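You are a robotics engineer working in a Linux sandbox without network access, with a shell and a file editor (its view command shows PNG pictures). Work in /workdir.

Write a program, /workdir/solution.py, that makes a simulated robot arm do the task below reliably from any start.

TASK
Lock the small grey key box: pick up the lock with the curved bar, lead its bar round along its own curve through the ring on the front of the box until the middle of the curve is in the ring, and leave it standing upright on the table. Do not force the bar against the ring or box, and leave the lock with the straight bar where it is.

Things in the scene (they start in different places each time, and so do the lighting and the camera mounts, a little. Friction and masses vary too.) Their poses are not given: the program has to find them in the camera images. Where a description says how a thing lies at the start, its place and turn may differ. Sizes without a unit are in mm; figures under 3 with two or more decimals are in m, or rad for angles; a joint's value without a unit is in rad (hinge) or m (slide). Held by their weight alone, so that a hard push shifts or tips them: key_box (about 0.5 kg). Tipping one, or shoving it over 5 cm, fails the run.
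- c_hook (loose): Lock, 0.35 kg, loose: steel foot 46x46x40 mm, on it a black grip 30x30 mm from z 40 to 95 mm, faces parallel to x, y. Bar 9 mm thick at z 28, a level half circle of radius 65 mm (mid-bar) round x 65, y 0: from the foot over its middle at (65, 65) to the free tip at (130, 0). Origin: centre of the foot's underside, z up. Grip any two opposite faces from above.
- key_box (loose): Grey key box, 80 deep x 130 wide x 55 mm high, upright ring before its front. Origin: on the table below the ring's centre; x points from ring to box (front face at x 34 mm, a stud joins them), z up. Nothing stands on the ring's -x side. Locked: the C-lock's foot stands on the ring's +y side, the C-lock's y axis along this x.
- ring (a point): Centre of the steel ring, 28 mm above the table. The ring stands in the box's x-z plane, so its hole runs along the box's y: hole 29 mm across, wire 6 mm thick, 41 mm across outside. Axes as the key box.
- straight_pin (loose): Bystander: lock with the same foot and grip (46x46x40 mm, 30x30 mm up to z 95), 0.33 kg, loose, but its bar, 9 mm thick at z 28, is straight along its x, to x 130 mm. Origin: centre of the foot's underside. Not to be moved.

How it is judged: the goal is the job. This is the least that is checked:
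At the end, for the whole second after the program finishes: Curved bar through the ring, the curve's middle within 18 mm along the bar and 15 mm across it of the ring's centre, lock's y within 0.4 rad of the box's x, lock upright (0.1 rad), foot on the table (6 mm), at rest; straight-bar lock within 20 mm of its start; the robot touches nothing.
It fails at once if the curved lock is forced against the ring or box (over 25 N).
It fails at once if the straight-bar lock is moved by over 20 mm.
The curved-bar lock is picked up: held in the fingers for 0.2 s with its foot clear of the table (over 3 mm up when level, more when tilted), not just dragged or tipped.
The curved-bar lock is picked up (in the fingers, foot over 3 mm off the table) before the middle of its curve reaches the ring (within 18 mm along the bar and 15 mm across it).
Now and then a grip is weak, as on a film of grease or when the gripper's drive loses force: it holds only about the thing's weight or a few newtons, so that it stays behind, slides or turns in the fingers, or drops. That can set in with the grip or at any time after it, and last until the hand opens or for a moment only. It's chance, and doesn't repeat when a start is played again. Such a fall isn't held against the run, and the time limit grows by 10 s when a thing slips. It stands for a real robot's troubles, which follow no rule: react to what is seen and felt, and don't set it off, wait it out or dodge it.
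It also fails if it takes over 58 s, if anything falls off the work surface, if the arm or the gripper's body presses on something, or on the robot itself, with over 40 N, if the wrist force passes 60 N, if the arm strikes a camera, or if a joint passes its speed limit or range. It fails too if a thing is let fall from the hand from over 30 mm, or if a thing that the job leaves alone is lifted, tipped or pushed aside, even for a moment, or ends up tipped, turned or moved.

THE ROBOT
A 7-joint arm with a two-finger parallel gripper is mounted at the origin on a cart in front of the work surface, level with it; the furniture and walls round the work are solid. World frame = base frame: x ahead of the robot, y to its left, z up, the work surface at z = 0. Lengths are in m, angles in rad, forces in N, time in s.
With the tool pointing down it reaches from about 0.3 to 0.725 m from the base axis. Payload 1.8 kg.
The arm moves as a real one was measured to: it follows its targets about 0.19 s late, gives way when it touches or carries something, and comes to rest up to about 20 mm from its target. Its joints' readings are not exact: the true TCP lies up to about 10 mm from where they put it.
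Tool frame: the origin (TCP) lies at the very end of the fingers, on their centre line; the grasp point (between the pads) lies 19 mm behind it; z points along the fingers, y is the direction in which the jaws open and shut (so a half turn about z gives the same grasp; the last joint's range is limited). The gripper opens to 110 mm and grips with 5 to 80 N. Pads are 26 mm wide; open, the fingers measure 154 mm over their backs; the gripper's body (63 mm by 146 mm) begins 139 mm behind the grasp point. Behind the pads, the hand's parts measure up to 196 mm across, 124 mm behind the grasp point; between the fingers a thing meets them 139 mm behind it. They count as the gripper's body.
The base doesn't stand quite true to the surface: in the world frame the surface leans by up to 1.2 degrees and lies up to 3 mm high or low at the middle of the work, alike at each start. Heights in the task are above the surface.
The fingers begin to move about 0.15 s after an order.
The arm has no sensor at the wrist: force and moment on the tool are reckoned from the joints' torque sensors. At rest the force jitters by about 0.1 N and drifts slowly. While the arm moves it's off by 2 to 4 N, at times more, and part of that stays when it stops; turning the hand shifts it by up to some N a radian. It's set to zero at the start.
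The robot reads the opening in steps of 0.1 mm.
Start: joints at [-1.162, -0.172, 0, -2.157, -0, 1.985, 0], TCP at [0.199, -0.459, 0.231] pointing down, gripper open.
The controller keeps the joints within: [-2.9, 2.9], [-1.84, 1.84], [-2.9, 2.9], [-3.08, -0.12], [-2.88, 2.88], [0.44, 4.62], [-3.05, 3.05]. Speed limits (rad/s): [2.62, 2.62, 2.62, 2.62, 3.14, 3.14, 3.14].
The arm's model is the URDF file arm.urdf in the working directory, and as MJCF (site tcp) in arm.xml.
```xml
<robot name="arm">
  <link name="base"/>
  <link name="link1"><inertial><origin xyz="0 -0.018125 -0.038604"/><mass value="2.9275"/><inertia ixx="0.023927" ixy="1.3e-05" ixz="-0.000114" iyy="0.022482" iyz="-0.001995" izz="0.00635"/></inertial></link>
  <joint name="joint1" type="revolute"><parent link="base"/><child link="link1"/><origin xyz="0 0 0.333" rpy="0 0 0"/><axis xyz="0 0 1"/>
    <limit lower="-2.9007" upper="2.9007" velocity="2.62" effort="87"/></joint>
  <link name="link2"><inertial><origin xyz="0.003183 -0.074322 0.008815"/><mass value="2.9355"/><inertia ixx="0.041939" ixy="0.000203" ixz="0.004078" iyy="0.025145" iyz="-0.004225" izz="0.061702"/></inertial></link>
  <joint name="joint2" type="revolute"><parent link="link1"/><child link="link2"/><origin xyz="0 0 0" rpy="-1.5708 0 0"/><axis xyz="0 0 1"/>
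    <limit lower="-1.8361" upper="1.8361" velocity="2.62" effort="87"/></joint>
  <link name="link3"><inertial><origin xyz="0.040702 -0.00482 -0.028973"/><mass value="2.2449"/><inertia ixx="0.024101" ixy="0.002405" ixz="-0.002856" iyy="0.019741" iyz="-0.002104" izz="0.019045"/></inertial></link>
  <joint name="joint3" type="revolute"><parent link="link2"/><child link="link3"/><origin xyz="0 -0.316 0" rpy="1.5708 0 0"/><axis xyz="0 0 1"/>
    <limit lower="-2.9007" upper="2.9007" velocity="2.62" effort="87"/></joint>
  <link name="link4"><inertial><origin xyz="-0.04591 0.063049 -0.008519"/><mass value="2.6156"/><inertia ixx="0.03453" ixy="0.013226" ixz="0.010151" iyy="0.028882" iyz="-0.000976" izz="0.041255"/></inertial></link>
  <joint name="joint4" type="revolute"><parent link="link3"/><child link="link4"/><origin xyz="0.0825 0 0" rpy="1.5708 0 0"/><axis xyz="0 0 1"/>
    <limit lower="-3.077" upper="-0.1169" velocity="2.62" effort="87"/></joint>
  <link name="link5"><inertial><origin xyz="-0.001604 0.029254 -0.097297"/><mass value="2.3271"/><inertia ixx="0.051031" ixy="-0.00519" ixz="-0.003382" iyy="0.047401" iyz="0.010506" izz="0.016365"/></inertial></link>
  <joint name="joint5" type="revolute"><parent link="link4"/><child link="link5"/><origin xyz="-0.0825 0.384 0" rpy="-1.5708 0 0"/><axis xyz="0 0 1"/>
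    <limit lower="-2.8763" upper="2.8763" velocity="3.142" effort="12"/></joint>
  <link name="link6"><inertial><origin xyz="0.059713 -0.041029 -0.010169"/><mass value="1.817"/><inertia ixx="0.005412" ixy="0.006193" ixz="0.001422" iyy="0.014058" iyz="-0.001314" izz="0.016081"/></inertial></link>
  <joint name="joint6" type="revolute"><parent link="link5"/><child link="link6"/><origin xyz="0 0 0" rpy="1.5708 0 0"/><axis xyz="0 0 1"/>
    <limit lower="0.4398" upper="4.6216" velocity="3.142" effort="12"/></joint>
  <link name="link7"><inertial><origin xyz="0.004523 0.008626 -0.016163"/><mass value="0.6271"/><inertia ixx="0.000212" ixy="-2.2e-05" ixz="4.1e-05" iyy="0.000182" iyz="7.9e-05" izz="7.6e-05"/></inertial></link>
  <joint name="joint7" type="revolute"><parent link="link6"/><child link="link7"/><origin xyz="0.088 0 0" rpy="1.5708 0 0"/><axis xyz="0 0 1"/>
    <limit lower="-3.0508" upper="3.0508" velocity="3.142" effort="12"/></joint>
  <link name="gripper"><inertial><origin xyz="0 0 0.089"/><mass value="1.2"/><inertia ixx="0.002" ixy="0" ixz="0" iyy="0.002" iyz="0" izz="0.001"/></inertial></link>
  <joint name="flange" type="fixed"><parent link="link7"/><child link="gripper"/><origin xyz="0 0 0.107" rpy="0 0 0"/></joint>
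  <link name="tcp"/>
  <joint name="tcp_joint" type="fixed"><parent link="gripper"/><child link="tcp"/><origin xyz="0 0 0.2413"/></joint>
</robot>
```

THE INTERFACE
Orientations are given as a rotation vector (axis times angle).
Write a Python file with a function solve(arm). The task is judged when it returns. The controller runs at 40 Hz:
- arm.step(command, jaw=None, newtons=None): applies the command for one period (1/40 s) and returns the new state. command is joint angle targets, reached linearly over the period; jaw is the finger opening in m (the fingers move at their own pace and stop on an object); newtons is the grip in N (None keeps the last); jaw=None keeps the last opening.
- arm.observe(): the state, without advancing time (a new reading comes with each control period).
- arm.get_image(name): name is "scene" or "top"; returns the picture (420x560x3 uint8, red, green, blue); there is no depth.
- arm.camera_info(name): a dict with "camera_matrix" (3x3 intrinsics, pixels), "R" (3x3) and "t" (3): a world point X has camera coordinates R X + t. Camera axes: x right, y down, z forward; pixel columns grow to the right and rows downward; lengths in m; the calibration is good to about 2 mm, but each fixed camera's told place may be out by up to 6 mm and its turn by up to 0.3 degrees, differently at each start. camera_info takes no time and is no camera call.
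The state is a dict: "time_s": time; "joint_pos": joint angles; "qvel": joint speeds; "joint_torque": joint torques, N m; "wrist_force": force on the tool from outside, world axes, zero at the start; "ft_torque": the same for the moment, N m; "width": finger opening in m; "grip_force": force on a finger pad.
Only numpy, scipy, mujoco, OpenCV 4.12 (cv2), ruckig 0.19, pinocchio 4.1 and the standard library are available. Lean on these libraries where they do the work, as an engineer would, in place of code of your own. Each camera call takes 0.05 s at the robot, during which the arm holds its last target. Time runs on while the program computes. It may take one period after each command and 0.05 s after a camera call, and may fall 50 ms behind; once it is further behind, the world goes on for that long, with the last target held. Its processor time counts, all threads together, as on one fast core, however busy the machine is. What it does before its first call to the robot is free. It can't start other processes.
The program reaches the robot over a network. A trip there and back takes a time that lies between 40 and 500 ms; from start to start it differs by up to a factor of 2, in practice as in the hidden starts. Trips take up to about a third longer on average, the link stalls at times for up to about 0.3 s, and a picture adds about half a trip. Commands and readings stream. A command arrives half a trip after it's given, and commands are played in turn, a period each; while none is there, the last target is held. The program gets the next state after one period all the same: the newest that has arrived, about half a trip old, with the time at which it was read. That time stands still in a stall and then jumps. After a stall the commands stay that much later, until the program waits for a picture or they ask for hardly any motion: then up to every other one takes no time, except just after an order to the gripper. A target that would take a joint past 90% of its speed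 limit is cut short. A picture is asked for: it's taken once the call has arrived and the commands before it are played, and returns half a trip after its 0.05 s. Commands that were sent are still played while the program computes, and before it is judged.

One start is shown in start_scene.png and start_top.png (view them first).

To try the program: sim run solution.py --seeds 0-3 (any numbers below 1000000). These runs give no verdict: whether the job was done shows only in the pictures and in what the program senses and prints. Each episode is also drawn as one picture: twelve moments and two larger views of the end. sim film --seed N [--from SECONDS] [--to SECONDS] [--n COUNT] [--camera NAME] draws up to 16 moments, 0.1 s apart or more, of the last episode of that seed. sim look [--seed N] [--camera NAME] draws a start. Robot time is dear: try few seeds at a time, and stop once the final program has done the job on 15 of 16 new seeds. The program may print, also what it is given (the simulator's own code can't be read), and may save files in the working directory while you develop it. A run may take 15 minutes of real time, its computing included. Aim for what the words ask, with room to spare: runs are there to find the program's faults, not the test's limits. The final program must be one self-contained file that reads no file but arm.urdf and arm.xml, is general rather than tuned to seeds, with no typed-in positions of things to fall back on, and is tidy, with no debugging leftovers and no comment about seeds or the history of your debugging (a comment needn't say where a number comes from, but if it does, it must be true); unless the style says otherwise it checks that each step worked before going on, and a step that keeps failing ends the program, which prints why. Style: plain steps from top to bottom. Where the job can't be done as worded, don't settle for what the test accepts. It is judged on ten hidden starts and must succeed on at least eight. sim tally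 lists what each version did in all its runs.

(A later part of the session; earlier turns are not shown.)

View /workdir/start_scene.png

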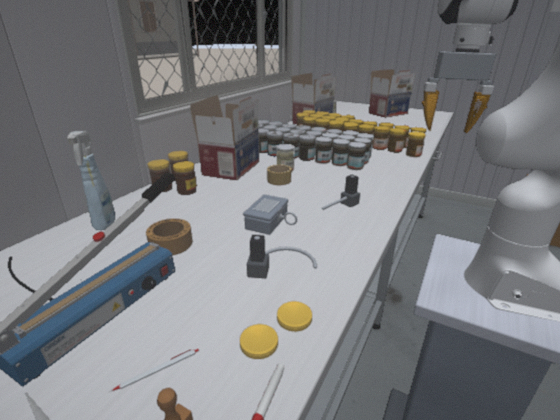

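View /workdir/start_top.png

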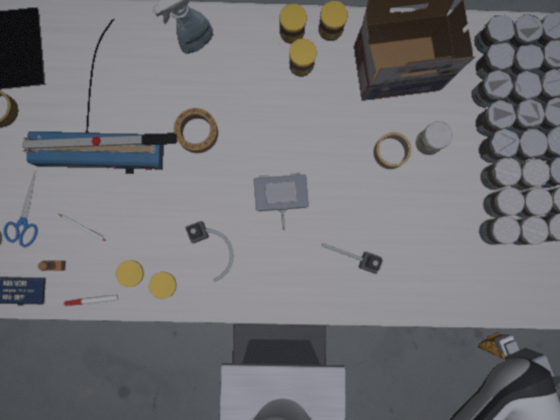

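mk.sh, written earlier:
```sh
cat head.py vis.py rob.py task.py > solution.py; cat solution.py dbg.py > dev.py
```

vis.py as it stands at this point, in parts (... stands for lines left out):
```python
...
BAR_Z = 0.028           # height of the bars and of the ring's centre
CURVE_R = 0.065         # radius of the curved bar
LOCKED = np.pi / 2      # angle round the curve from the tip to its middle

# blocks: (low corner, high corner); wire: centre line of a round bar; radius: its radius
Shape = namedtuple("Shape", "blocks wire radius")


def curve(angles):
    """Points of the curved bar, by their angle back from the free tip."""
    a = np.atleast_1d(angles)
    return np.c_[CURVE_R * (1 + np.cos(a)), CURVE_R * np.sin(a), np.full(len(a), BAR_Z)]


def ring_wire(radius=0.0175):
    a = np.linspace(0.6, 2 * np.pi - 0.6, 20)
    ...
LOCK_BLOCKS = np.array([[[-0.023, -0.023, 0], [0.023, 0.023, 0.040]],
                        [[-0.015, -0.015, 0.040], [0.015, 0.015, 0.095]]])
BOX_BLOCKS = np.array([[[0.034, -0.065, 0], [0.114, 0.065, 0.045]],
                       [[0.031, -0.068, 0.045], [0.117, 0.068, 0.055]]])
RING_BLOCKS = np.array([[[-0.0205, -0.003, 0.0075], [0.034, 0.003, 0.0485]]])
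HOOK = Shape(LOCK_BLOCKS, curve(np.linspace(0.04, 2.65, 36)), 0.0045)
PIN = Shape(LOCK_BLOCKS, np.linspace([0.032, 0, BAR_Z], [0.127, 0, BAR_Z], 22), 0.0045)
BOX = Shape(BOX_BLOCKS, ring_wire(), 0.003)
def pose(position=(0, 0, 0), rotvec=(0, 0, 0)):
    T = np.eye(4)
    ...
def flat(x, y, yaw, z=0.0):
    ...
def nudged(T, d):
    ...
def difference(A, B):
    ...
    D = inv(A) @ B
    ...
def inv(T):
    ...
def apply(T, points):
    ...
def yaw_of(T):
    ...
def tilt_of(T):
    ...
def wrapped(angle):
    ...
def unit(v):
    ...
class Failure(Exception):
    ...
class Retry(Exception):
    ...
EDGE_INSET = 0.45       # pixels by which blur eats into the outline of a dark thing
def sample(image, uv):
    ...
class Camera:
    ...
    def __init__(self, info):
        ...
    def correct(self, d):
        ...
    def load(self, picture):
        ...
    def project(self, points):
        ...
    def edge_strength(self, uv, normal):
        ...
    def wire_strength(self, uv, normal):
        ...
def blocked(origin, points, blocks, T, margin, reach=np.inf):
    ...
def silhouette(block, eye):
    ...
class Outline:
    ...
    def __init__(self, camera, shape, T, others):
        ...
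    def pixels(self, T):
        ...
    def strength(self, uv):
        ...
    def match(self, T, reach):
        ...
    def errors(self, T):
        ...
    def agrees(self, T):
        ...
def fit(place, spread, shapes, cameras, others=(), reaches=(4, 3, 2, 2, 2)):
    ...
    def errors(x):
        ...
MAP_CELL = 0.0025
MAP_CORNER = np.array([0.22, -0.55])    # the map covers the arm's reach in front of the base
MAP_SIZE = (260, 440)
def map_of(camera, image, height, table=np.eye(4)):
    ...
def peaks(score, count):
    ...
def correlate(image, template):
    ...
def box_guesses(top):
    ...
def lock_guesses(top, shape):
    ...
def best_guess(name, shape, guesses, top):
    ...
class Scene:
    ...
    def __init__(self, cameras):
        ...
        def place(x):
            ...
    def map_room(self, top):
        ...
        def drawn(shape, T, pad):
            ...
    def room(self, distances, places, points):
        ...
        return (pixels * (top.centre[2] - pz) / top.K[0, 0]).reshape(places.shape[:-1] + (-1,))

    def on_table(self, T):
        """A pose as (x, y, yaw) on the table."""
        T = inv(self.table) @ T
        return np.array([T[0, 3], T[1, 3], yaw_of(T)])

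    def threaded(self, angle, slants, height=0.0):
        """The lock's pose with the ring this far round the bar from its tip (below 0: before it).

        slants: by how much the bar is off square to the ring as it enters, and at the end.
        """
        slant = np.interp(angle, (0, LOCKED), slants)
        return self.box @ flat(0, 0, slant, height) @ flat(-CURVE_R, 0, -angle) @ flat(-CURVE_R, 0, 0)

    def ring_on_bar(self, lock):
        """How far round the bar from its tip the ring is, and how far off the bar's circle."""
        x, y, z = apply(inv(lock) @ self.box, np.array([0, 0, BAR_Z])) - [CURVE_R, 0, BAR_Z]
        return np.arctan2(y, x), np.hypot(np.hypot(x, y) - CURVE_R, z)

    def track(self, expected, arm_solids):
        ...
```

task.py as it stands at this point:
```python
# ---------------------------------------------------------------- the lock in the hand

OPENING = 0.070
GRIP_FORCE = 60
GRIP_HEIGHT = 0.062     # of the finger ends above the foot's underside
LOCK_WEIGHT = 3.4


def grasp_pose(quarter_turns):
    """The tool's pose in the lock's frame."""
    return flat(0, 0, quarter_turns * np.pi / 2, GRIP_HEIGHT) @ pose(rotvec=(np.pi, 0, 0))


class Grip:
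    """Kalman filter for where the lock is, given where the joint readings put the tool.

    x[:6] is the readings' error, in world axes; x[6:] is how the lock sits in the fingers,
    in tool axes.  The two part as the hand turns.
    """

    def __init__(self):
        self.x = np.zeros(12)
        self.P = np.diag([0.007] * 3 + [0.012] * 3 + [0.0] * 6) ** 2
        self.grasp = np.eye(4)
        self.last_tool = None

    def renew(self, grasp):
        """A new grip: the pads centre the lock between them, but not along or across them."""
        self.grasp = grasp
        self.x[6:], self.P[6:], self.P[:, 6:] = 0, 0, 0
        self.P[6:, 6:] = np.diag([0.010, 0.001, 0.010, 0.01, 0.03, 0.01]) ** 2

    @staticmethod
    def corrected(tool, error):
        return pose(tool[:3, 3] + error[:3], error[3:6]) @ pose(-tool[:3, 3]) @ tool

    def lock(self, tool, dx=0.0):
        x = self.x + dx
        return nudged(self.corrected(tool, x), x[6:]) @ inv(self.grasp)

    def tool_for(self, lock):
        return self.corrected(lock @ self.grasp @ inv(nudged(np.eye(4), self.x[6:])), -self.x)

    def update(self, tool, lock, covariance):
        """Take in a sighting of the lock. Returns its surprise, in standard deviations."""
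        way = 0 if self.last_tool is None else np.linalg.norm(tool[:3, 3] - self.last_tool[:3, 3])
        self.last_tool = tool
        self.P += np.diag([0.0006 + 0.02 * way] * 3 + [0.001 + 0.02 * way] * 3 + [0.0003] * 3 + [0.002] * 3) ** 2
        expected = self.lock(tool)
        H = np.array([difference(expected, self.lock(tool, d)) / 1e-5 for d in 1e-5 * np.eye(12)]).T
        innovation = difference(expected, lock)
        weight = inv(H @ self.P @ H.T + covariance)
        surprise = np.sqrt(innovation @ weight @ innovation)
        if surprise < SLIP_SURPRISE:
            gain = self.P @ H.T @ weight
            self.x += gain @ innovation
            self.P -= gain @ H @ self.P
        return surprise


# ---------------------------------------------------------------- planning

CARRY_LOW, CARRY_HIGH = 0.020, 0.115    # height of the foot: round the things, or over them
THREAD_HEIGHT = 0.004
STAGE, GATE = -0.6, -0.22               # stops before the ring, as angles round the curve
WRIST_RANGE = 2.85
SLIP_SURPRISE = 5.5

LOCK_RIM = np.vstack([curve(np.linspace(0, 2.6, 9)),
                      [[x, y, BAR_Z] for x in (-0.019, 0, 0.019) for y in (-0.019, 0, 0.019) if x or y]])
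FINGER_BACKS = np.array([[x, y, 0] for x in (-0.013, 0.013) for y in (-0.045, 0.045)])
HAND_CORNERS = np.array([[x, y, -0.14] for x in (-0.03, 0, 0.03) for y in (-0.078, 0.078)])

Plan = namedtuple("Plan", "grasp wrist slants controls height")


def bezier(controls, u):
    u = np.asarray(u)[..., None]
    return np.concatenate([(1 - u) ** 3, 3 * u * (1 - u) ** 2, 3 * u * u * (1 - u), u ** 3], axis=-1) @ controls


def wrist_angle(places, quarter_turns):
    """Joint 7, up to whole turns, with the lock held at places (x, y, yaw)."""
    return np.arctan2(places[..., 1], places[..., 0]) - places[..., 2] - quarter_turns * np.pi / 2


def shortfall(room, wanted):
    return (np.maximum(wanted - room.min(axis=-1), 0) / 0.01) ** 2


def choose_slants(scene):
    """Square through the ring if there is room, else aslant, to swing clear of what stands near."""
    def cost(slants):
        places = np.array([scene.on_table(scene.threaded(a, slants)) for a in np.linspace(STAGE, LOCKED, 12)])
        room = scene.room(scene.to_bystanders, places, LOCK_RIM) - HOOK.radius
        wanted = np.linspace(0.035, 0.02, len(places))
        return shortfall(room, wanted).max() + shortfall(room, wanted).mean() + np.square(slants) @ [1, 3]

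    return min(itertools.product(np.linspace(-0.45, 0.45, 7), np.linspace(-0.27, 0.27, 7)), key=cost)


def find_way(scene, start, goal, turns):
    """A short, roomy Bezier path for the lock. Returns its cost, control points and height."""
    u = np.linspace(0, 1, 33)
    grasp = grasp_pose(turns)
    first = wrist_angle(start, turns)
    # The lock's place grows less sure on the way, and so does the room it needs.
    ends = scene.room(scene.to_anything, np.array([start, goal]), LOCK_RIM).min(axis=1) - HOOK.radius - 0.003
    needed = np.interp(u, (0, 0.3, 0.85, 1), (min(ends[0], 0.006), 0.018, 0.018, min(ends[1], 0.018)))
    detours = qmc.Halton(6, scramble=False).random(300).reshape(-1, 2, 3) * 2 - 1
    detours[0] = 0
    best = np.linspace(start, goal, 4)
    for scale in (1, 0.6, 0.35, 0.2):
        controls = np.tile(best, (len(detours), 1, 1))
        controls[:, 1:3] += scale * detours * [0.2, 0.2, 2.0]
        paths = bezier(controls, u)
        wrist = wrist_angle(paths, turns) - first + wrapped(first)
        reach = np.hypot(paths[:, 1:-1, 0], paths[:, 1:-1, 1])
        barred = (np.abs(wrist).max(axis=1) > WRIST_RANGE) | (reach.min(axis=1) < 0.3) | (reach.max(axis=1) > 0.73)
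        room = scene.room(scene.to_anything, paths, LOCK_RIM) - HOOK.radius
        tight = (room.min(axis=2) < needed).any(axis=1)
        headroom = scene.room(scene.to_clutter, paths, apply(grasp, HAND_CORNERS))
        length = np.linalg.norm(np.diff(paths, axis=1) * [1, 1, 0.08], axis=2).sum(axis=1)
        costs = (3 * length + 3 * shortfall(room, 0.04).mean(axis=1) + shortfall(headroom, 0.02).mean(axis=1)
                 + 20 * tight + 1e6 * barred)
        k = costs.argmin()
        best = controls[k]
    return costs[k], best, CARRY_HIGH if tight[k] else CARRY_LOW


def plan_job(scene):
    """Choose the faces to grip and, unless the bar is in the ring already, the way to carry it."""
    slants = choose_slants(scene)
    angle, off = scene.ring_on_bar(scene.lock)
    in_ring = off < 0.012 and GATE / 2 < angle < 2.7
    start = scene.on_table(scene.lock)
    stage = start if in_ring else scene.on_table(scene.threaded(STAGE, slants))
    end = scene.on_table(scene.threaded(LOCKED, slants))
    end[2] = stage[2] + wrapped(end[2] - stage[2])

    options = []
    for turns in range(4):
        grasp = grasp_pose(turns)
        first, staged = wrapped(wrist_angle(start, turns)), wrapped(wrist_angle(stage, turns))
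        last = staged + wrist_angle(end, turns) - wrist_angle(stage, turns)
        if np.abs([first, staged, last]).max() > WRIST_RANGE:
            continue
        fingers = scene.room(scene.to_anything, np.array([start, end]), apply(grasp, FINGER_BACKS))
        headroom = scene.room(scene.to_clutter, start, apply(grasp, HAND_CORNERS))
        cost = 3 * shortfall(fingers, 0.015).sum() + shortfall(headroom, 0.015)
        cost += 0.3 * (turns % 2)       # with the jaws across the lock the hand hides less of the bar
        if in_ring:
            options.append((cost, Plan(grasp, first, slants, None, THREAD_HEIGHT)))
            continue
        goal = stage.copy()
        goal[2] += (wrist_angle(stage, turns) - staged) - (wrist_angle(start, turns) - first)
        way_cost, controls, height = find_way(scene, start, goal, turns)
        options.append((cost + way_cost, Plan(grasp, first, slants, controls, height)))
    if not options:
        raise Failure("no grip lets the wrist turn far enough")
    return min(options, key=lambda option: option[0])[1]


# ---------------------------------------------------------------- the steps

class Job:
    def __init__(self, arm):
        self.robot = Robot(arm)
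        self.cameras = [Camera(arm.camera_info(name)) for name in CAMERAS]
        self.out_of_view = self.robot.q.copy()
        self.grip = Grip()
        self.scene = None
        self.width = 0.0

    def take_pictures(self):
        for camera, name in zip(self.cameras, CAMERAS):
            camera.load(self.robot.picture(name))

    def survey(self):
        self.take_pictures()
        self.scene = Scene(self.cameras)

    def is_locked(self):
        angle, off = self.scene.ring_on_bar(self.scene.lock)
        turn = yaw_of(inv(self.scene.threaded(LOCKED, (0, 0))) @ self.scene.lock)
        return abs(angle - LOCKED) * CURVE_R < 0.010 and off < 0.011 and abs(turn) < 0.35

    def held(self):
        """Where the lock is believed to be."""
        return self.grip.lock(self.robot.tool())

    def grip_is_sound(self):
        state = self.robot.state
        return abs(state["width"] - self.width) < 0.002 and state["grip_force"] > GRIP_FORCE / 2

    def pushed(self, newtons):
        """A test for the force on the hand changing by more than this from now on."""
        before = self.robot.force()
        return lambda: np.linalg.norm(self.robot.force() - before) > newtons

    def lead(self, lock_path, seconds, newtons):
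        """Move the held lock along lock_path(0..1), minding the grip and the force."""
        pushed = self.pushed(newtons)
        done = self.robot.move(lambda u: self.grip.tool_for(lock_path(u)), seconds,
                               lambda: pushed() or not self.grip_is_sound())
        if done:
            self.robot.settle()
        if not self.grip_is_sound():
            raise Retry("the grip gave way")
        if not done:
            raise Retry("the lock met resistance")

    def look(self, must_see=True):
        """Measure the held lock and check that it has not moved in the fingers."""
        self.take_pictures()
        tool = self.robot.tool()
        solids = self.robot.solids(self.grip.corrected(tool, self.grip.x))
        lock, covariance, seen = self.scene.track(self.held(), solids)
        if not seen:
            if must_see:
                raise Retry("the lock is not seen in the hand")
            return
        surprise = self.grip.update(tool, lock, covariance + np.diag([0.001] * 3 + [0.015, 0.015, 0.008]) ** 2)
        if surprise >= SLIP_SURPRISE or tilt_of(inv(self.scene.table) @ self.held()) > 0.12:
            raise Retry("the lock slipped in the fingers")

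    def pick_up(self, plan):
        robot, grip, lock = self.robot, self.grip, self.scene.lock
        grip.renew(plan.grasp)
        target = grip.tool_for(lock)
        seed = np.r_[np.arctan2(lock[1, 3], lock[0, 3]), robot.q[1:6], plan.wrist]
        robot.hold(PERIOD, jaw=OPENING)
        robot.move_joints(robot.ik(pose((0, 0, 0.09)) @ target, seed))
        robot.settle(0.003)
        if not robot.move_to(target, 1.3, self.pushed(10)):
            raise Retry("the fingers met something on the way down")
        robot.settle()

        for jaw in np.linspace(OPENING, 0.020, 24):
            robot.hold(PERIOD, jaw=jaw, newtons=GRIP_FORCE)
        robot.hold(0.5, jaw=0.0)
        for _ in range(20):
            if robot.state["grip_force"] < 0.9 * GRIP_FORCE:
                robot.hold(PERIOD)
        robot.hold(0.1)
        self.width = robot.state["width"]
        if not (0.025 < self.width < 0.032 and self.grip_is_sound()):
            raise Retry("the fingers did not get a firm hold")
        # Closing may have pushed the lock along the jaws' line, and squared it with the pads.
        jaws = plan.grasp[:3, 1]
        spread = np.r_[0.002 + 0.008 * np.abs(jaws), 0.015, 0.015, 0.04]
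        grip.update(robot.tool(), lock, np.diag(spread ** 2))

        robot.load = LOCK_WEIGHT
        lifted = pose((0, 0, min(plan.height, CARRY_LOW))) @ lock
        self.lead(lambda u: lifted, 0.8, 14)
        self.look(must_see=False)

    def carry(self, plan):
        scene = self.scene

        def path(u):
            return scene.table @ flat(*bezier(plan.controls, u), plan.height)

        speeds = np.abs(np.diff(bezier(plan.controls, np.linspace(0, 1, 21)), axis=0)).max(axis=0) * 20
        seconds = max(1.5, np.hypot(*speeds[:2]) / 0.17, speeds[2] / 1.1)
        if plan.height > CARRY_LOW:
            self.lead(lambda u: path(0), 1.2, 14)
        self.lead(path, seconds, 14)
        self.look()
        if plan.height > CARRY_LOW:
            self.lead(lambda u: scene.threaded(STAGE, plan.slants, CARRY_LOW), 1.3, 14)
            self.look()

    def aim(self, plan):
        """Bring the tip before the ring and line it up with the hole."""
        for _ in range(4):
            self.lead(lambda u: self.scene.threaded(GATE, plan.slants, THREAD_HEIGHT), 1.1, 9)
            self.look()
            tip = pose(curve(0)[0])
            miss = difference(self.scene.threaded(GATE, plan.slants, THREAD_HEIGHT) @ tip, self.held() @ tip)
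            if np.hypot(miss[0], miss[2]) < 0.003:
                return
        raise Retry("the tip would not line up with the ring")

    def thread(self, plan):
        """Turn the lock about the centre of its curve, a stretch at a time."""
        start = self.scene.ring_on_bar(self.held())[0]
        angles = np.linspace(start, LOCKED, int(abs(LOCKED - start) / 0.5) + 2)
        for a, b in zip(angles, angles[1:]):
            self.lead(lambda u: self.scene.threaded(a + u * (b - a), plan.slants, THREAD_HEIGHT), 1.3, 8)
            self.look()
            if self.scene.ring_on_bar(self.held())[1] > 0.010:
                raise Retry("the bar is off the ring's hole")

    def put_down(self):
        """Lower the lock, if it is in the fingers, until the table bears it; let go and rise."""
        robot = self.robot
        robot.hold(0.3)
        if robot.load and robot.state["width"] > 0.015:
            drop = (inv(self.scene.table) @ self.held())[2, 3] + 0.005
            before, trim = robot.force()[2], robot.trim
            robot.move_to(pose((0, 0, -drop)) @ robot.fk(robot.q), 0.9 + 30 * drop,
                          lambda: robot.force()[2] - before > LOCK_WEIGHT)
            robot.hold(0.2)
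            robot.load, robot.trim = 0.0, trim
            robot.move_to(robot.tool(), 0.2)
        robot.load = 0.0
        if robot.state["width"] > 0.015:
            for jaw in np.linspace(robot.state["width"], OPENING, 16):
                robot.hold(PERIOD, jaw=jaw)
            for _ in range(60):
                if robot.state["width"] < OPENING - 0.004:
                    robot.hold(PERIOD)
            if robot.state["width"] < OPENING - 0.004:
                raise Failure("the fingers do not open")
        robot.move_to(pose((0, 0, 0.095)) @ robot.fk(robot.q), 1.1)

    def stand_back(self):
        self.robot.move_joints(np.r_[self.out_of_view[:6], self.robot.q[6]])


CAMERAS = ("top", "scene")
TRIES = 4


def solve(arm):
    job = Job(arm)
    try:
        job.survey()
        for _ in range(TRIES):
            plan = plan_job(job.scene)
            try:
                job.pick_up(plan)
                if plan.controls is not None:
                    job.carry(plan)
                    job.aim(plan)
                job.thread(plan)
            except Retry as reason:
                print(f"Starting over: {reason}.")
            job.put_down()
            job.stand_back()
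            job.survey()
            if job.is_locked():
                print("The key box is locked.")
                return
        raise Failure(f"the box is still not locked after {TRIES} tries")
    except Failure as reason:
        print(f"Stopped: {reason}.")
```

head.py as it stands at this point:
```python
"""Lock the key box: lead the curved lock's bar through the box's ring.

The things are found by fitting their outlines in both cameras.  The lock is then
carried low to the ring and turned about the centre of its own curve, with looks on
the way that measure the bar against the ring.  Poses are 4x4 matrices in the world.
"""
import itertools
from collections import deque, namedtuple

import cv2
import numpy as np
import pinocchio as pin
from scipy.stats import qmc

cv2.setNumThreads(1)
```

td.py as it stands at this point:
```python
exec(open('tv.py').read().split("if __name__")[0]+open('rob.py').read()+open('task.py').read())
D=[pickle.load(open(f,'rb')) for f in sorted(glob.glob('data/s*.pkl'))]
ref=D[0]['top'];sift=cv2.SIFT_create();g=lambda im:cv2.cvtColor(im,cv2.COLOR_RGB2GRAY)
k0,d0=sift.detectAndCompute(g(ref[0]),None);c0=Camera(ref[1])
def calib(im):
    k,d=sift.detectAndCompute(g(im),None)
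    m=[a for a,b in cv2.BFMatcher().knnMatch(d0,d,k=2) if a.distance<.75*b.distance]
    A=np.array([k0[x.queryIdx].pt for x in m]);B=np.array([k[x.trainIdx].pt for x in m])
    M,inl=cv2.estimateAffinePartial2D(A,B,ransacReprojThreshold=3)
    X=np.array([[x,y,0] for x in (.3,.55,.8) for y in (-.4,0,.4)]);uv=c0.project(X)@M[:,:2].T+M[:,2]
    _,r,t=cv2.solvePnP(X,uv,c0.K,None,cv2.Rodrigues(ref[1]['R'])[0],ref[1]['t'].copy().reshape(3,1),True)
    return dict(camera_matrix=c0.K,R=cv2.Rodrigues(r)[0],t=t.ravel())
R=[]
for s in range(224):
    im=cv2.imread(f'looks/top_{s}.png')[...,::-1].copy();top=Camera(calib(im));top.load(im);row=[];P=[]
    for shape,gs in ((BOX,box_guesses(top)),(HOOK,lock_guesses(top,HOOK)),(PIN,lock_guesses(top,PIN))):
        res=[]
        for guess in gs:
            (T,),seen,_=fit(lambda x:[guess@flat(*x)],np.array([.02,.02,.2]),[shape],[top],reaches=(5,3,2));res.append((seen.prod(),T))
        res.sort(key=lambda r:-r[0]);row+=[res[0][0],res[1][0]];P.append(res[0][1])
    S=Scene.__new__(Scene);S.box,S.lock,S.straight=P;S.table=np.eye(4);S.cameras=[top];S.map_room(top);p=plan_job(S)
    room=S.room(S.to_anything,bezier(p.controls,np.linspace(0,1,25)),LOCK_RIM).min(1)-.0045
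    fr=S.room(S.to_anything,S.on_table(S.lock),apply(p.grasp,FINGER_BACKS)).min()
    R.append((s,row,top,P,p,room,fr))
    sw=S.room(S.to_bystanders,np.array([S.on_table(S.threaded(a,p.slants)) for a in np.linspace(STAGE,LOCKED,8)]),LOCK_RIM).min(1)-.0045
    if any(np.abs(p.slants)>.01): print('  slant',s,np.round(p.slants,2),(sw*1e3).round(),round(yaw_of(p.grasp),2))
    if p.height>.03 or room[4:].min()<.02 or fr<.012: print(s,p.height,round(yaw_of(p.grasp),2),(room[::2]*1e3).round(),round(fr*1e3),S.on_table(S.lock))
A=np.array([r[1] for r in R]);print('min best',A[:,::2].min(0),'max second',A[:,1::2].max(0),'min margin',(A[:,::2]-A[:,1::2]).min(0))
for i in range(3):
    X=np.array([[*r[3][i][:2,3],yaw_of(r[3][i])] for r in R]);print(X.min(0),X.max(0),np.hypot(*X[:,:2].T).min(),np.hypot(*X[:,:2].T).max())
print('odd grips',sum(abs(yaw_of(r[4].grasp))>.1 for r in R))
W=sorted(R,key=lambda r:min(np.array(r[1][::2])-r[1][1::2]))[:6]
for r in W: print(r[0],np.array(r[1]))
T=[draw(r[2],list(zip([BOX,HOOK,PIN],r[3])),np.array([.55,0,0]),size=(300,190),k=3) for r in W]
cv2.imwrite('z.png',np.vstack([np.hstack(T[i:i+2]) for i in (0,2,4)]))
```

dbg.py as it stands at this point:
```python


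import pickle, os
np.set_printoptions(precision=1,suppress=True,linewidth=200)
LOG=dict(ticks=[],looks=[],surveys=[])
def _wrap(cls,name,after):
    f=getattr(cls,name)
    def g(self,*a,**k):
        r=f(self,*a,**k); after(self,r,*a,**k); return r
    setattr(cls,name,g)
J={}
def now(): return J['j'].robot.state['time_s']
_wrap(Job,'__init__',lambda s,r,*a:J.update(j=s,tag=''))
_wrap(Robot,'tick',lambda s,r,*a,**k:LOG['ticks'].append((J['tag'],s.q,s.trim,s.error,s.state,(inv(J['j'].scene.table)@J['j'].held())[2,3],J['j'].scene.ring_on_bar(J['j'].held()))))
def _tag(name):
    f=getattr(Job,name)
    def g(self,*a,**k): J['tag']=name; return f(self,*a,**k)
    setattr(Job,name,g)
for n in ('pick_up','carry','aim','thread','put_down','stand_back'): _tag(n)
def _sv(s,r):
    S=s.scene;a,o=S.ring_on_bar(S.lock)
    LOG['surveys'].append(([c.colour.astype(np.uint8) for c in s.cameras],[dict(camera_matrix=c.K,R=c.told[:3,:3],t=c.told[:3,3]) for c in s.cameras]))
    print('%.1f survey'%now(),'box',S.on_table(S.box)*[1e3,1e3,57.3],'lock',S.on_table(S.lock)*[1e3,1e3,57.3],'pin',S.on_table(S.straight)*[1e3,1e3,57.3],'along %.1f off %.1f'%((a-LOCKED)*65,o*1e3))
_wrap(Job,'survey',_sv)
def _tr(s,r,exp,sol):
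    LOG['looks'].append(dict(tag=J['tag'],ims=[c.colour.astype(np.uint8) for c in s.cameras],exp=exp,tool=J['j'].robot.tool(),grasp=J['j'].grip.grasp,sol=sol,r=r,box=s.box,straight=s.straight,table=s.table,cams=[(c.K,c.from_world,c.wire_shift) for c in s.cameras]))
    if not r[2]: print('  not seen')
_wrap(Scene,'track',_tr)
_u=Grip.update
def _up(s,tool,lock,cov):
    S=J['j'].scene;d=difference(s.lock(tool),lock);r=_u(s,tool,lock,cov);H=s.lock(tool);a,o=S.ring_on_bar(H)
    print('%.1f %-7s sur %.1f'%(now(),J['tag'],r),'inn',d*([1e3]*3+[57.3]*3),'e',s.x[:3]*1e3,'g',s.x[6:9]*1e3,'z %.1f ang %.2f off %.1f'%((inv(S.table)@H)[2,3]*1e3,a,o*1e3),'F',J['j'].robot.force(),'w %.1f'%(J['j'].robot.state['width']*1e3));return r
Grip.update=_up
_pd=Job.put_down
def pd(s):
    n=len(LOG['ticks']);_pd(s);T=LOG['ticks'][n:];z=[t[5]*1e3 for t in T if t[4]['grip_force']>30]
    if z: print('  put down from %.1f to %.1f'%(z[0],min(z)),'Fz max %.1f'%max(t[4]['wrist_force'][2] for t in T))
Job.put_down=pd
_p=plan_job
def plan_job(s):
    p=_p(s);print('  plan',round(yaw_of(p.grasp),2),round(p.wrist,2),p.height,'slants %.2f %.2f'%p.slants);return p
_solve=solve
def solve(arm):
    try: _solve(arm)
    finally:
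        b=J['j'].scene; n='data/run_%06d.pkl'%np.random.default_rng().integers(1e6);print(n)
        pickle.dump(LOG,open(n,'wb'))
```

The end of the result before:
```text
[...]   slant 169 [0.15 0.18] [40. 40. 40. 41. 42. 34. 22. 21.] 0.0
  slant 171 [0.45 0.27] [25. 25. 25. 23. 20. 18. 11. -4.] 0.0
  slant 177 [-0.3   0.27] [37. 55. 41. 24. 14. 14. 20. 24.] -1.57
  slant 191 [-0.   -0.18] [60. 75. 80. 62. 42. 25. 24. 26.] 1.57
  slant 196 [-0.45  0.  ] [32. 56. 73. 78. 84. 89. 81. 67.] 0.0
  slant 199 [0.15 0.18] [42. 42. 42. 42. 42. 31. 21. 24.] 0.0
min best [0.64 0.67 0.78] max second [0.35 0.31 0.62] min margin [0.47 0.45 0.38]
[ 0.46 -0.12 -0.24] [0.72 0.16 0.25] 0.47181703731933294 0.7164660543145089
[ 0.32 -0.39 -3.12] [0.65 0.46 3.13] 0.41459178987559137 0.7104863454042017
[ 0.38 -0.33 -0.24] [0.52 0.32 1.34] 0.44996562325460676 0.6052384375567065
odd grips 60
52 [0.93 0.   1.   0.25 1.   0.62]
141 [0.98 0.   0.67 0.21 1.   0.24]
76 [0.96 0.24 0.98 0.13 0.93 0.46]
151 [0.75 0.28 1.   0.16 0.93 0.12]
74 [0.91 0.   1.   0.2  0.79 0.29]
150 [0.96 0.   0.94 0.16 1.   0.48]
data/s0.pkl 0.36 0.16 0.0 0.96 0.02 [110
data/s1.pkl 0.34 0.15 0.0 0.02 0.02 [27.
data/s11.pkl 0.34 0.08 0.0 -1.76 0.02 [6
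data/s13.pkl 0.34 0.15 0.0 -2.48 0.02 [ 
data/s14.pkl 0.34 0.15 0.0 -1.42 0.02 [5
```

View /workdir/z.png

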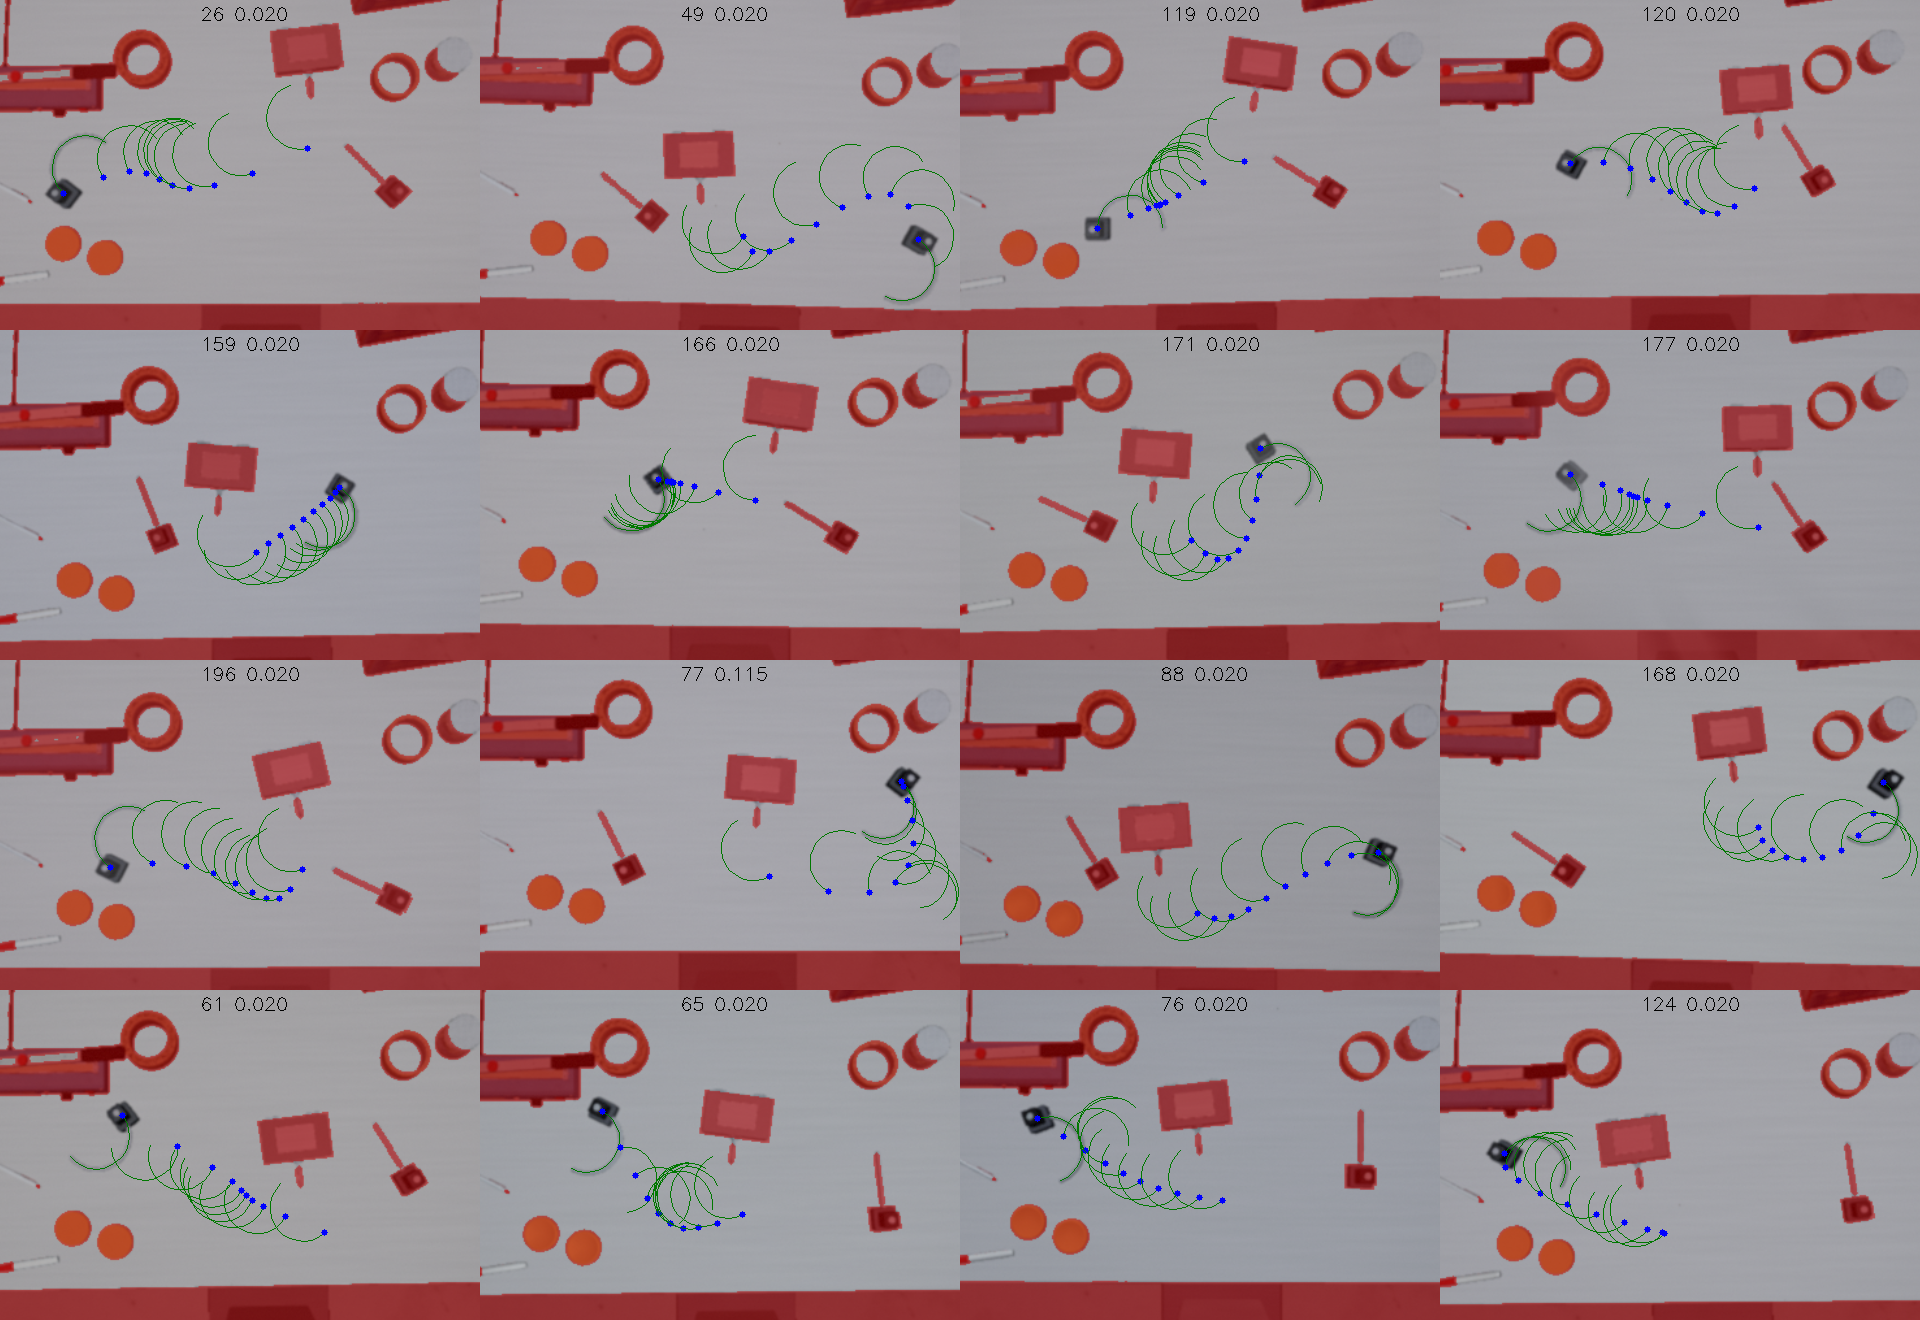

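```bash
cd /workdir; python - <<'E'
s=open('vis.py').read()
a=s.index("    def threaded");b=s.index("    def ring_on_bar")
s=s[:a]+'''    def threaded(self, angle, sweep, height=0.0):
        """The lock's pose with the ring this far round the bar from its tip (below 0: before it)."""
        slant = np.interp(angle, (0, sweep.end), (sweep.first_slant, sweep.last_slant))
        return self.box @ flat(0, 0, slant, height) @ flat(-CURVE_R, 0, -angle) @ flat(-CURVE_R, 0, 0)

'''+s[b:]
s=s.replace("""

def curve(angles):""","""
# How the bar goes through the ring: how far off square at first and at last, and to what angle.
Sweep = namedtuple("Sweep", "first_slant last_slant end")
SQUARE = Sweep(0.0, 0.0, LOCKED)


def curve(angles):""")
open('vis.py','w').write(s)
s=open('task.py').read()
a=s.index("def choose_slants");b=s.index("def find_way")
s=s[:a]+'''def choose_sweep(scene):
    """Square through the ring if there is room, else aslant, to swing clear of what stands near."""
    def room(sweep):
        places = [scene.on_table(scene.threaded(a, sweep)) for a in np.linspace(STAGE, sweep.end, 12)]
        return scene.room(scene.to_bystanders, np.array(places), LOCK_RIM) - HOOK.radius

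    def cost(sweep):
        lack = shortfall(room(sweep), np.linspace(0.035, 0.018, 12))
        return lack.max() + lack.mean() + np.square(np.subtract(sweep, SQUARE)) @ [1, 3, 40]

    sweep = min((Sweep(first, turn + beyond, LOCKED + beyond) for first in np.linspace(-0.45, 0.45, 7)
                 for turn in np.linspace(-0.27, 0.27, 7) for beyond in (0, 0.12)), key=cost)
    if room(sweep).min() < 0.002:
        raise Failure("there is no room for the lock at the ring without pushing something aside")
    return sweep


'''+s[b:]
s=s.replace("slants = choose_slants(scene)","sweep = choose_sweep(scene)").replace("scene.threaded(LOCKED, slants)","scene.threaded(sweep.end, sweep)").replace("(LOCKED, (0, 0))","(LOCKED, SQUARE)").replace("slants","sweep")
s=s.replace("np.linspace(start, LOCKED, int(abs(LOCKED - start) / 0.5) + 2)","np.linspace(start, plan.sweep.end, int(abs(plan.sweep.end - start) / 0.5) + 2)")
s=s.replace("* CURVE_R < 0.010 and","* CURVE_R < 0.013 and")
open('task.py','w').write(s)
s=open('head.py').read().replace("import itertools\n","");open('head.py','w').write(s)
s=open('td.py').read().replace("np.linspace(STAGE,LOCKED,8)","np.linspace(STAGE,p.sweep.end,8)").replace("any(np.abs(p.slants)>.01)","any(np.abs(np.subtract(p.sweep,SQUARE))>.01)").replace("slants","sweep");open('td.py','w').write(s)
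s=open('dbg.py').read().replace("'slants %.2f %.2f'%p.slants","'sweep %.2f %.2f %.2f'%p.sweep");open('dbg.py','w').write(s)
E
OMP_NUM_THREADS=1 python td.py | grep slant; sh mk.sh;  sim run dev.py --seeds 171,120,77,65,114
```

```text
  slant 16 [0.15 0.18 1.57] [41. 41. 41. 42. 41. 26. 21. 21.] 0.0
  slant 26 [-0.45  0.    1.57] [49. 71. 85. 90. 85. 73. 68. 54.] 1.57
  slant 34 [-0.15  0.    1.57] [ 42.  67.  83.  95. 105.  86.  67.  49.] 0.0
  slant 45 [-0.3  -0.09  1.57] [82. 79. 72. 51. 33. 23. 21. 19.] 1.57
  slant 47 [-0.    0.09  1.57] [36. 36. 36. 38. 39. 38. 23. 23.] 0.0
  slant 49 [0.45 0.27 1.57] [25. 25. 25. 23. 21. 20. 17.  9.] 1.57
  slant 59 [-0.45 -0.27  1.57] [75. 54. 34. 20. 19. 17. 15. 14.] 0.0
  slant 66 [-0.15  0.27  1.57] [44. 60. 74. 71. 54. 38. 24. 13.] 0.0
  slant 78 [0.15 0.09 1.57] [43. 43. 43. 42. 42. 34. 19. 21.] 0.0
  slant 88 [0.3  0.   1.57] [39. 39. 39. 36. 33. 29. 26. 18.] 1.57
  slant 103 [-0.15 -0.27  1.57] [54. 69. 81. 61. 41. 25. 20. 21.] 1.57
  slant 116 [0.15 0.18 1.57] [41. 40. 40. 41. 41. 41. 33. 20.] 0.0
  slant 119 [-0.3   0.    1.57] [34. 52. 67. 76. 83. 66. 50. 34.] 0.0
  slant 120 [-0.45 -0.27  1.57] [72. 62. 42. 25. 17. 15. 14. 12.] 0.0
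  slant 127 [-0.15  0.    1.57] [43. 59. 78. 87. 76. 64. 45. 29.] 0.0
  slant 131 [-0.15  0.    1.57] [88. 91. 71. 51. 34. 23. 22. 21.] 0.0
  slant 134 [-0.15  0.    1.57] [46. 67. 82. 94. 88. 69. 50. 33.] 0.0
  slant 139 [0.15 0.   1.57] [51. 51. 51. 49. 47. 39. 21. 21.] 0.0
  slant 159 [0.45 0.39 1.69] [37. 37. 37. 36. 36. 35. 15. 13.] 0.0
  slant 166 [-0.45  0.    1.57] [33. 51. 66. 72. 77. 75. 61. 48.] 0.0
  slant 169 [0.15 0.18 1.57] [40. 40. 40. 41. 42. 34. 22. 21.] 0.0
seed 171: ran (2.08 s, 0.4 s of it while the program computed)
  peaks (forces smoothed over 0.04 s; joint_speed as a share of its limit): {'wrist_N': 0.05, 'joint_speed': 0.0}
  printed:
    0.4 survey box [529.7 137.9  -6.4] lock [ 609.   -78.2 -150.1] pin [463.3 243.1  64.2] along -232.2 off 184.6
    Stopped: there is no room for the lock at the ring without pushing something aside.
    data/run_112346.pkl
seed 120: ran (46.18 s, 1.63 s of it while the program computed)
  peaks (forces smoothed over 0.04 s; joint_speed as a share of its limit): {'wrist_N': 4.01, 'joint_speed': 0.65}
  printed:
    0.5 survey box [ 596.1 -136.3    4.2] lock [ 527.1  238.  -120.3] pin [ 487.6 -253.9   31.4] along -47.6 off 269.0
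      plan 0.0 2.52 0.02 sweep -0.45 -0.27 1.57
    7.3 pick_up sur 0.1 inn [ 0.5 -0.1 -0.2 -0.  -0.  -0.1] e [-0.1 -0.1 -0.1] g [0.3 0.  0.1] z 0.0 ang 0.84 off 268.9 F [ 2.4 -0.9  1.5] w 27.8
    9.0 pick_up sur 1.7 inn [ 0.4  3.  -0.2 -1.5 -0.4 -1.7] e [ 2.2 -1.5  0.1] g [ 0.3 -0.1 -0. ] z 19.3 ang 0.85 off 267.5 F [ 1.1 -0.8 -4.1] w 27.8
    13.7 carry   sur 1.9 inn [-20.3  -0.3   4.7   0.3   0.9   0.8] e [-10.8  -4.5   4.8] g [-5.9 -0.3 -0.2] z 24.1 ang -0.47 off 28.6 F [-1.9 -0.2 -2.3] w 27.8
    15.6 aim     sur 1.4 inn [ 0.5 -1.5 -2.3  1.1  0.7  1.7] e [-10.6  -5.1   3.7] g [-5.8 -0.3 -0.2] z 3.7 ang -0.22 off 3.3 F [-1.1 -0.9 -2.4] w 27.8
    18.4 thread  sur 0.9 inn [-0.   1.5 -0.7 -0.   1.   0. ] e [-9.  -4.9  3.3] g [-6.8 -0.4 -0.2] z 2.9 ang 0.20 off 2.4 F [-0.7 -0.4 -3.6] w 27.8
    20.4 thread  sur 1.0 inn [-0.2  1.4 -0.1 -0.6  0.6  0.3] e [-7.5 -5.   3.2] g [-7.8 -0.5 -0.2] z 4.0 ang 0.65 off 4.1 F [-0.7 -0.8 -3.3] w 27.8
      not seen
    Starting over: the lock is not seen in the hand.
      put down from 3.7 to 1.1 Fz max 5.0
    28.2 survey box [ 594.4 -135.     4.5] lock [519.4 -54.6 -78.6] pin [ 486.1 -252.9   30.7] along -30.1 off 0.7
      plan 0.0 1.27 0.004 sweep -0.45 -0.27 1.57
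    34.7 pick_up sur 0.1 inn [-0.1 -0.5  0.  -0.1 -0.  -0.2] e [-7.5 -5.   3.3] g [-0.1  0.  -0. ] z -0.0 ang 1.10 off 1.2 F [-0.1 -0.9  3.4] w 28.0
      not seen
      not seen
    Starting over: the lock is not seen in the hand.
      put down from 3.4 to -0.0 Fz max 6.4
    44.5 survey box [ 595.3 -136.1    4.4] lock [ 545.6  -59.6 -102.5] pin [ 486.8 -254.    30.7] along 1.1 off 0.0
    The key box is locked.
    data/run_764549.pkl
seed 77: ran (38.94 s, 1.3 s of it while the program computed)
  peaks (forces smoothed over 0.04 s; joint_speed as a share of its limit): {'wrist_N': 4.3, 'joint_speed': 0.6}
  printed:
    0.4 survey box [535.2 -30.2  -4.7] lock [ 605.8 -325.   141. ] pin [428.3 228.8  26.9] along -154.8 off 189.7
      plan 1.57 1.76 0.115 sweep -0.00 0.00 1.57
    6.3 pick_up sur 0.0 inn [ 0.2 -0.1 -0.3  0.  -0.  -0.1] e [-0.   0.1 -0.1] g [-0.1  0.   0.2] z 0.0 ang -0.81 off 189.8 F [-0.6 -0.  -0.4] w 28.1
    8.1 pick_up sur 1.1 inn [-4.3  3.3 -3.8 -0.4 -0.4 -0.1] e [-0.7  0.4 -0.5] g [0.2 0.  0.7] z 19.4 ang -0.81 off 191.1 F [ 1.7 -1.1 -4.3] w 28.1
    19.0 carry   sur 1.4 inn [0.7 7.8 3.  1.8 0.6 0.4] e [-2.1  5.1  2.4] g [ 2.3 -0.1  0.6] z 117.8 ang -0.70 off 116.9 F [ 0.  -2.2 -3.9] w 28.1
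    21.7 carry   sur 0.9 inn [-1.8  0.4  0.5  0.8  1.  -0.4] e [-3.   4.4  2.7] g [ 2.2 -0.1  0.6] z 20.5 ang -0.60 off 20.0 F [-0.  -0.4 -4. ] w 28.1
    23.5 aim     sur 1.1 inn [-1.1 -1.3 -0.2  0.7  0.8  1. ] e [-3.8  4.8  2.8] g [ 1.  -0.   0.6] z 4.1 ang -0.21 off 3.7 F [-1.  -0.9 -4. ] w 28.1
    25.5 thread  sur 2.2 inn [ 1.8 -2.5 -1.   0.8  0.4  2.6] e [-3.5  3.8  3. ] g [1.2 0.1 0.6] z 4.2 ang 0.22 off 4.0 F [ 0.1 -1.8 -4.2] w 28.1
    27.5 thread  sur 0.8 inn [ 1.  -0.6 -0.4 -0.2  0.6  0.4] e [-3.4  2.7  2.8] g [1.6 0.3 0.7] z 3.1 ang 0.68 off 2.7 F [-1.4 -0.4 -3.7] w 28.1
    29.5 thread  sur 1.8 inn [ 0.5 -0.5 -0.9 -1.4  2.  -1.5] e [-3.5  2.5  2.7] g [1.9 0.4 0.6] z 3.7 ang 1.13 off 3.1 F [-0.8 -0.9 -3.8] w 28.1
    31.4 thread  sur 0.5 inn [ 0.2  0.6 -0.   0.6  0.2  0.4] e [-3.4  2.1  2.7] g [2.1 0.3 0.7] z 3.5 ang 1.56 off 3.5 F [-0.6 -0.1 -4.4] w 28.1
      put down from 3.5 to 1.6 Fz max 5.3
    37.2 survey box [535.4 -31.2  -4.8] lock [476.2  37.2 -95.3] pin [428.5 227.6  26.6] along 2.3 off 0.3
    The key box is locked.
    data/run_319119.pkl
seed 65: ran (48.72 s, 1.74 s of it while the program computed)
  peaks (forces smoothed over 0.04 s; joint_speed as a share of its limit): {'wrist_N': 17.95, 'joint_speed': 0.63}
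  printed:
    0.3 survey box [537.7  15.6  -7.7] lock [624.8 274.  152.9] pin [ 404.2 -284.4    4.7] along 24.2 off 224.5
      plan 1.57 2.46 0.02 sweep -0.00 0.00 1.57
    7.3 pick_up sur 0.8 inn [ 3.3  3.3 -7.8  0.5 -0.4 -0. ] e [-1.3 -0.4 -2.5] g [1.9 0.  5.1] z 0.2 ang 1.94 off 223.8 F [-0.5 -0.3 18.7] w 27.9
    Starting over: the lock met resistance.
      put down from 1.1 to 0.4 Fz max 44.8
    14.1 survey box [537.5  15.6  -7.6] lock [617.1 269.7 150.8] pin [ 404.  -284.5    4.7] along 28.0 off 221.8
      plan 0.0 -2.22 0.02 sweep -0.00 0.00 1.57
    22.8 pick_up sur 0.1 inn [-0.   0.5  1.   0.1 -0.  -0. ] e [-1.3 -0.5 -2.3] g [-0.  -0.  -0.7] z -0.0 ang 2.00 off 222.1 F [ 2.1 -0.1 -0.7] w 27.9
    24.5 pick_up sur 2.1 inn [-9.4  4.2 -5.3 -0.4  1.6 -0.4] e [-2.  -2.5 -2.2] g [-0.4 -0.1 -0.7] z 20.4 ang 2.02 off 220.4 F [ 2.6  0.8 -3.8] w 27.9
    32.0 carry   sur 1.3 inn [-0.9  4.3  3.5  0.9  0.7  1.3] e [-3.7  1.7  1.6] g [-1.2 -0.2 -0.8] z 23.7 ang -0.68 off 23.0 F [ 3.9 -1.9 -2.7] w 27.9
    33.7 aim     sur 1.7 inn [-0.8 -2.  -1.4  1.6  1.3  1.6] e [-4.4  0.6  1.2] g [-0.4 -0.  -0.8] z 3.6 ang -0.21 off 2.6 F [ 1.2 -2.2 -2.2] w 27.9
    35.5 thread  sur 1.5 inn [ 1.  -2.5 -1.3  0.4  0.7  1.4] e [-5.5 -0.6  0.8] g [ 0.9  0.  -0.7] z 3.4 ang 0.24 off 2.9 F [ 0.9 -2.6 -3.5] w 27.9
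    37.4 thread  sur 1.3 inn [-0.7 -0.1  0.5 -1.5  0.4 -0.7] e [-5.5 -0.1  0.9] g [ 0.8  0.1 -0.8] z 3.6 ang 0.67 off 3.1 F [ 1.3 -2.1 -3.2] w 27.9
    39.3 thread  sur 1.6 inn [-1.  -0.3 -0.3 -1.4  2.4 -0.2] e [-5.4  0.1  0.8] g [ 0.8  0.1 -0.8] z 3.6 ang 1.12 off 2.9 F [ 0.2 -1.2 -4.3] w 27.9
    41.3 thread  sur 0.5 inn [-0.5 -0.1  0.8  0.3  0.2  0. ] e [-5.3  0.3  1.3] g [ 0.8  0.2 -0.8] z 4.1 ang 1.55 off 4.0 F [ 0.6 -0.3 -3.6] w 27.9
      put down from 4.1 to 2.3 Fz max 3.0
    47.0 survey box [538.1  15.3  -7.7] lock [483.3  87.7 -98.6] pin [ 404.5 -285.     4.4] along 1.6 off 0.0
    The key box is locked.
    data/run_279563.pkl
seed 114: ran (48.33 s, 1.57 s of it while the program computed)
  peaks (forces smoothed over 0.04 s; joint_speed as a share of its limit): {'wrist_N': 3.88, 'joint_speed': 0.59}
  printed:
    0.4 survey box [585.5 -54.    5.6] lock [ 631.9  207.4 -175.6] pin [ 469.3 -306.9   -4.9] along -0.4 off 192.1
      plan 1.57 1.81 0.02 sweep -0.00 0.00 1.57
    7.2 pick_up sur 0.2 inn [ 1.1  0.1 -0.7  0.  -0.1 -0.1] e [-0.3 -0.1 -0.2] g [0.1 0.  0.5] z 0.0 ang 1.56 off 192.1 F [-1.3 -0.8  2.5] w 27.9
    8.9 pick_up sur 1.4 inn [ 2.8 -0.1  0.3 -1.   0.7  1.2] e [-2.9 -0.6 -0.2] g [0.6 0.1 0.5] z 20.4 ang 1.56 off 191.3 F [-0.6  0.9 -4.9] w 27.9
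    15.5 carry   sur 1.7 inn [-4.2 -1.5  5.5  1.3  0.9 -2. ] e [-4.6 -4.6  4.8] g [-1.1 -0.   0.5] z 24.9 ang -0.53 off 24.5 F [-4.   0.9 -4. ] w 27.9
    18.0 aim     sur 2.2 inn [-3.4  1.4  1.3 -0.1  1.4 -2.2] e [-7.  -3.4  5.1] g [-3.1 -0.1  0.6] z 4.2 ang -0.19 off 3.8 F [-4.8  0.8 -3.4] w 27.9
    20.8 thread  sur 8.6 inn [-13.5  16.2  12.7  -1.3   1.2  -1.4] e [-7.  -3.4  5.1] g [-3.1 -0.1  0.6] z 4.7 ang 0.24 off 4.8 F [-3.9  0.6 -3.9] w 27.9
    Starting over: the lock slipped in the fingers.
      put down from 4.7 to 1.6 Fz max 4.2
    26.4 survey box [584.3 -53.9   5.7] lock [458.4 -51.2  -9.1] pin [ 468.3 -307.4   -5. ] along -83.8 off 2.8
      plan 0.0 0.05 0.004 sweep -0.00 0.00 1.57
    32.8 pick_up sur 0.1 inn [-0.6 -0.  -0.4  0.   0.1 -0. ] e [-7.1 -3.3  5. ] g [-0.5  0.   0.3] z 0.0 ang 0.28 off 2.8 F [-1.1  3.   2.1] w 27.9
    34.7 pick_up sur 1.6 inn [ 2.3 -3.3 -1.8  0.3 -0.5  2.3] e [-6.8 -4.4  4.8] g [-0.2  0.1  0.5] z 3.5 ang 0.29 off 4.6 F [-0.5  2.4 -4.9] w 27.9
    36.8 thread  sur 1.2 inn [ 1.7 -1.4 -1.4 -1.   0.2 -1.3] e [-6.9 -4.9  4.4] g [0.3 0.1 0.7] z 3.0 ang 0.72 off 2.9 F [-0.6  1.3 -2.2] w 27.9
    38.8 thread  sur 1.1 inn [-2.5  0.5  1.1  0.3  1.3  1.1] e [-6.6 -4.9  4.4] g [0.  0.1 0.7] z 3.8 ang 1.13 off 3.9 F [-1.3 -0.1 -4.9] w 27.9
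      not seen
    Starting over: the lock is not seen in the hand.
      put down from 3.7 to 0.0 Fz max 3.4
    46.6 survey box [584.9 -54.4   5.7] lock [513.7   5.1 -85.8] pin [ 468.8 -308.1   -4.9] along 0.4 off 1.6
    The key box is locked.
    data/run_855567.pkl
seed 65 drawn, picture: /workdir/pics/film_27_65.png
seed 77 drawn, picture: /workdir/pics/film_27_77.png
seed 114 drawn, picture: /workdir/pics/film_27_114.png
seed 120 drawn, picture: /workdir/pics/film_27_120.png
5 run
Traceback (most recent call last):
  File "/workdir/td.py", line 21, in <module>
    S=Scene.__new__(Scene);S.box,S.lock,S.straight=P;S.table=np.eye(4);S.cameras=[top];S.map_room(top);p=plan_job(S)
                                                                                                         ~~~~~~~~^^^
  File "<string>", line 290, in plan_job
  File "<string>", line 255, in choose_sweep
Failure: there is no room for the lock at the ring without pushing something aside
```

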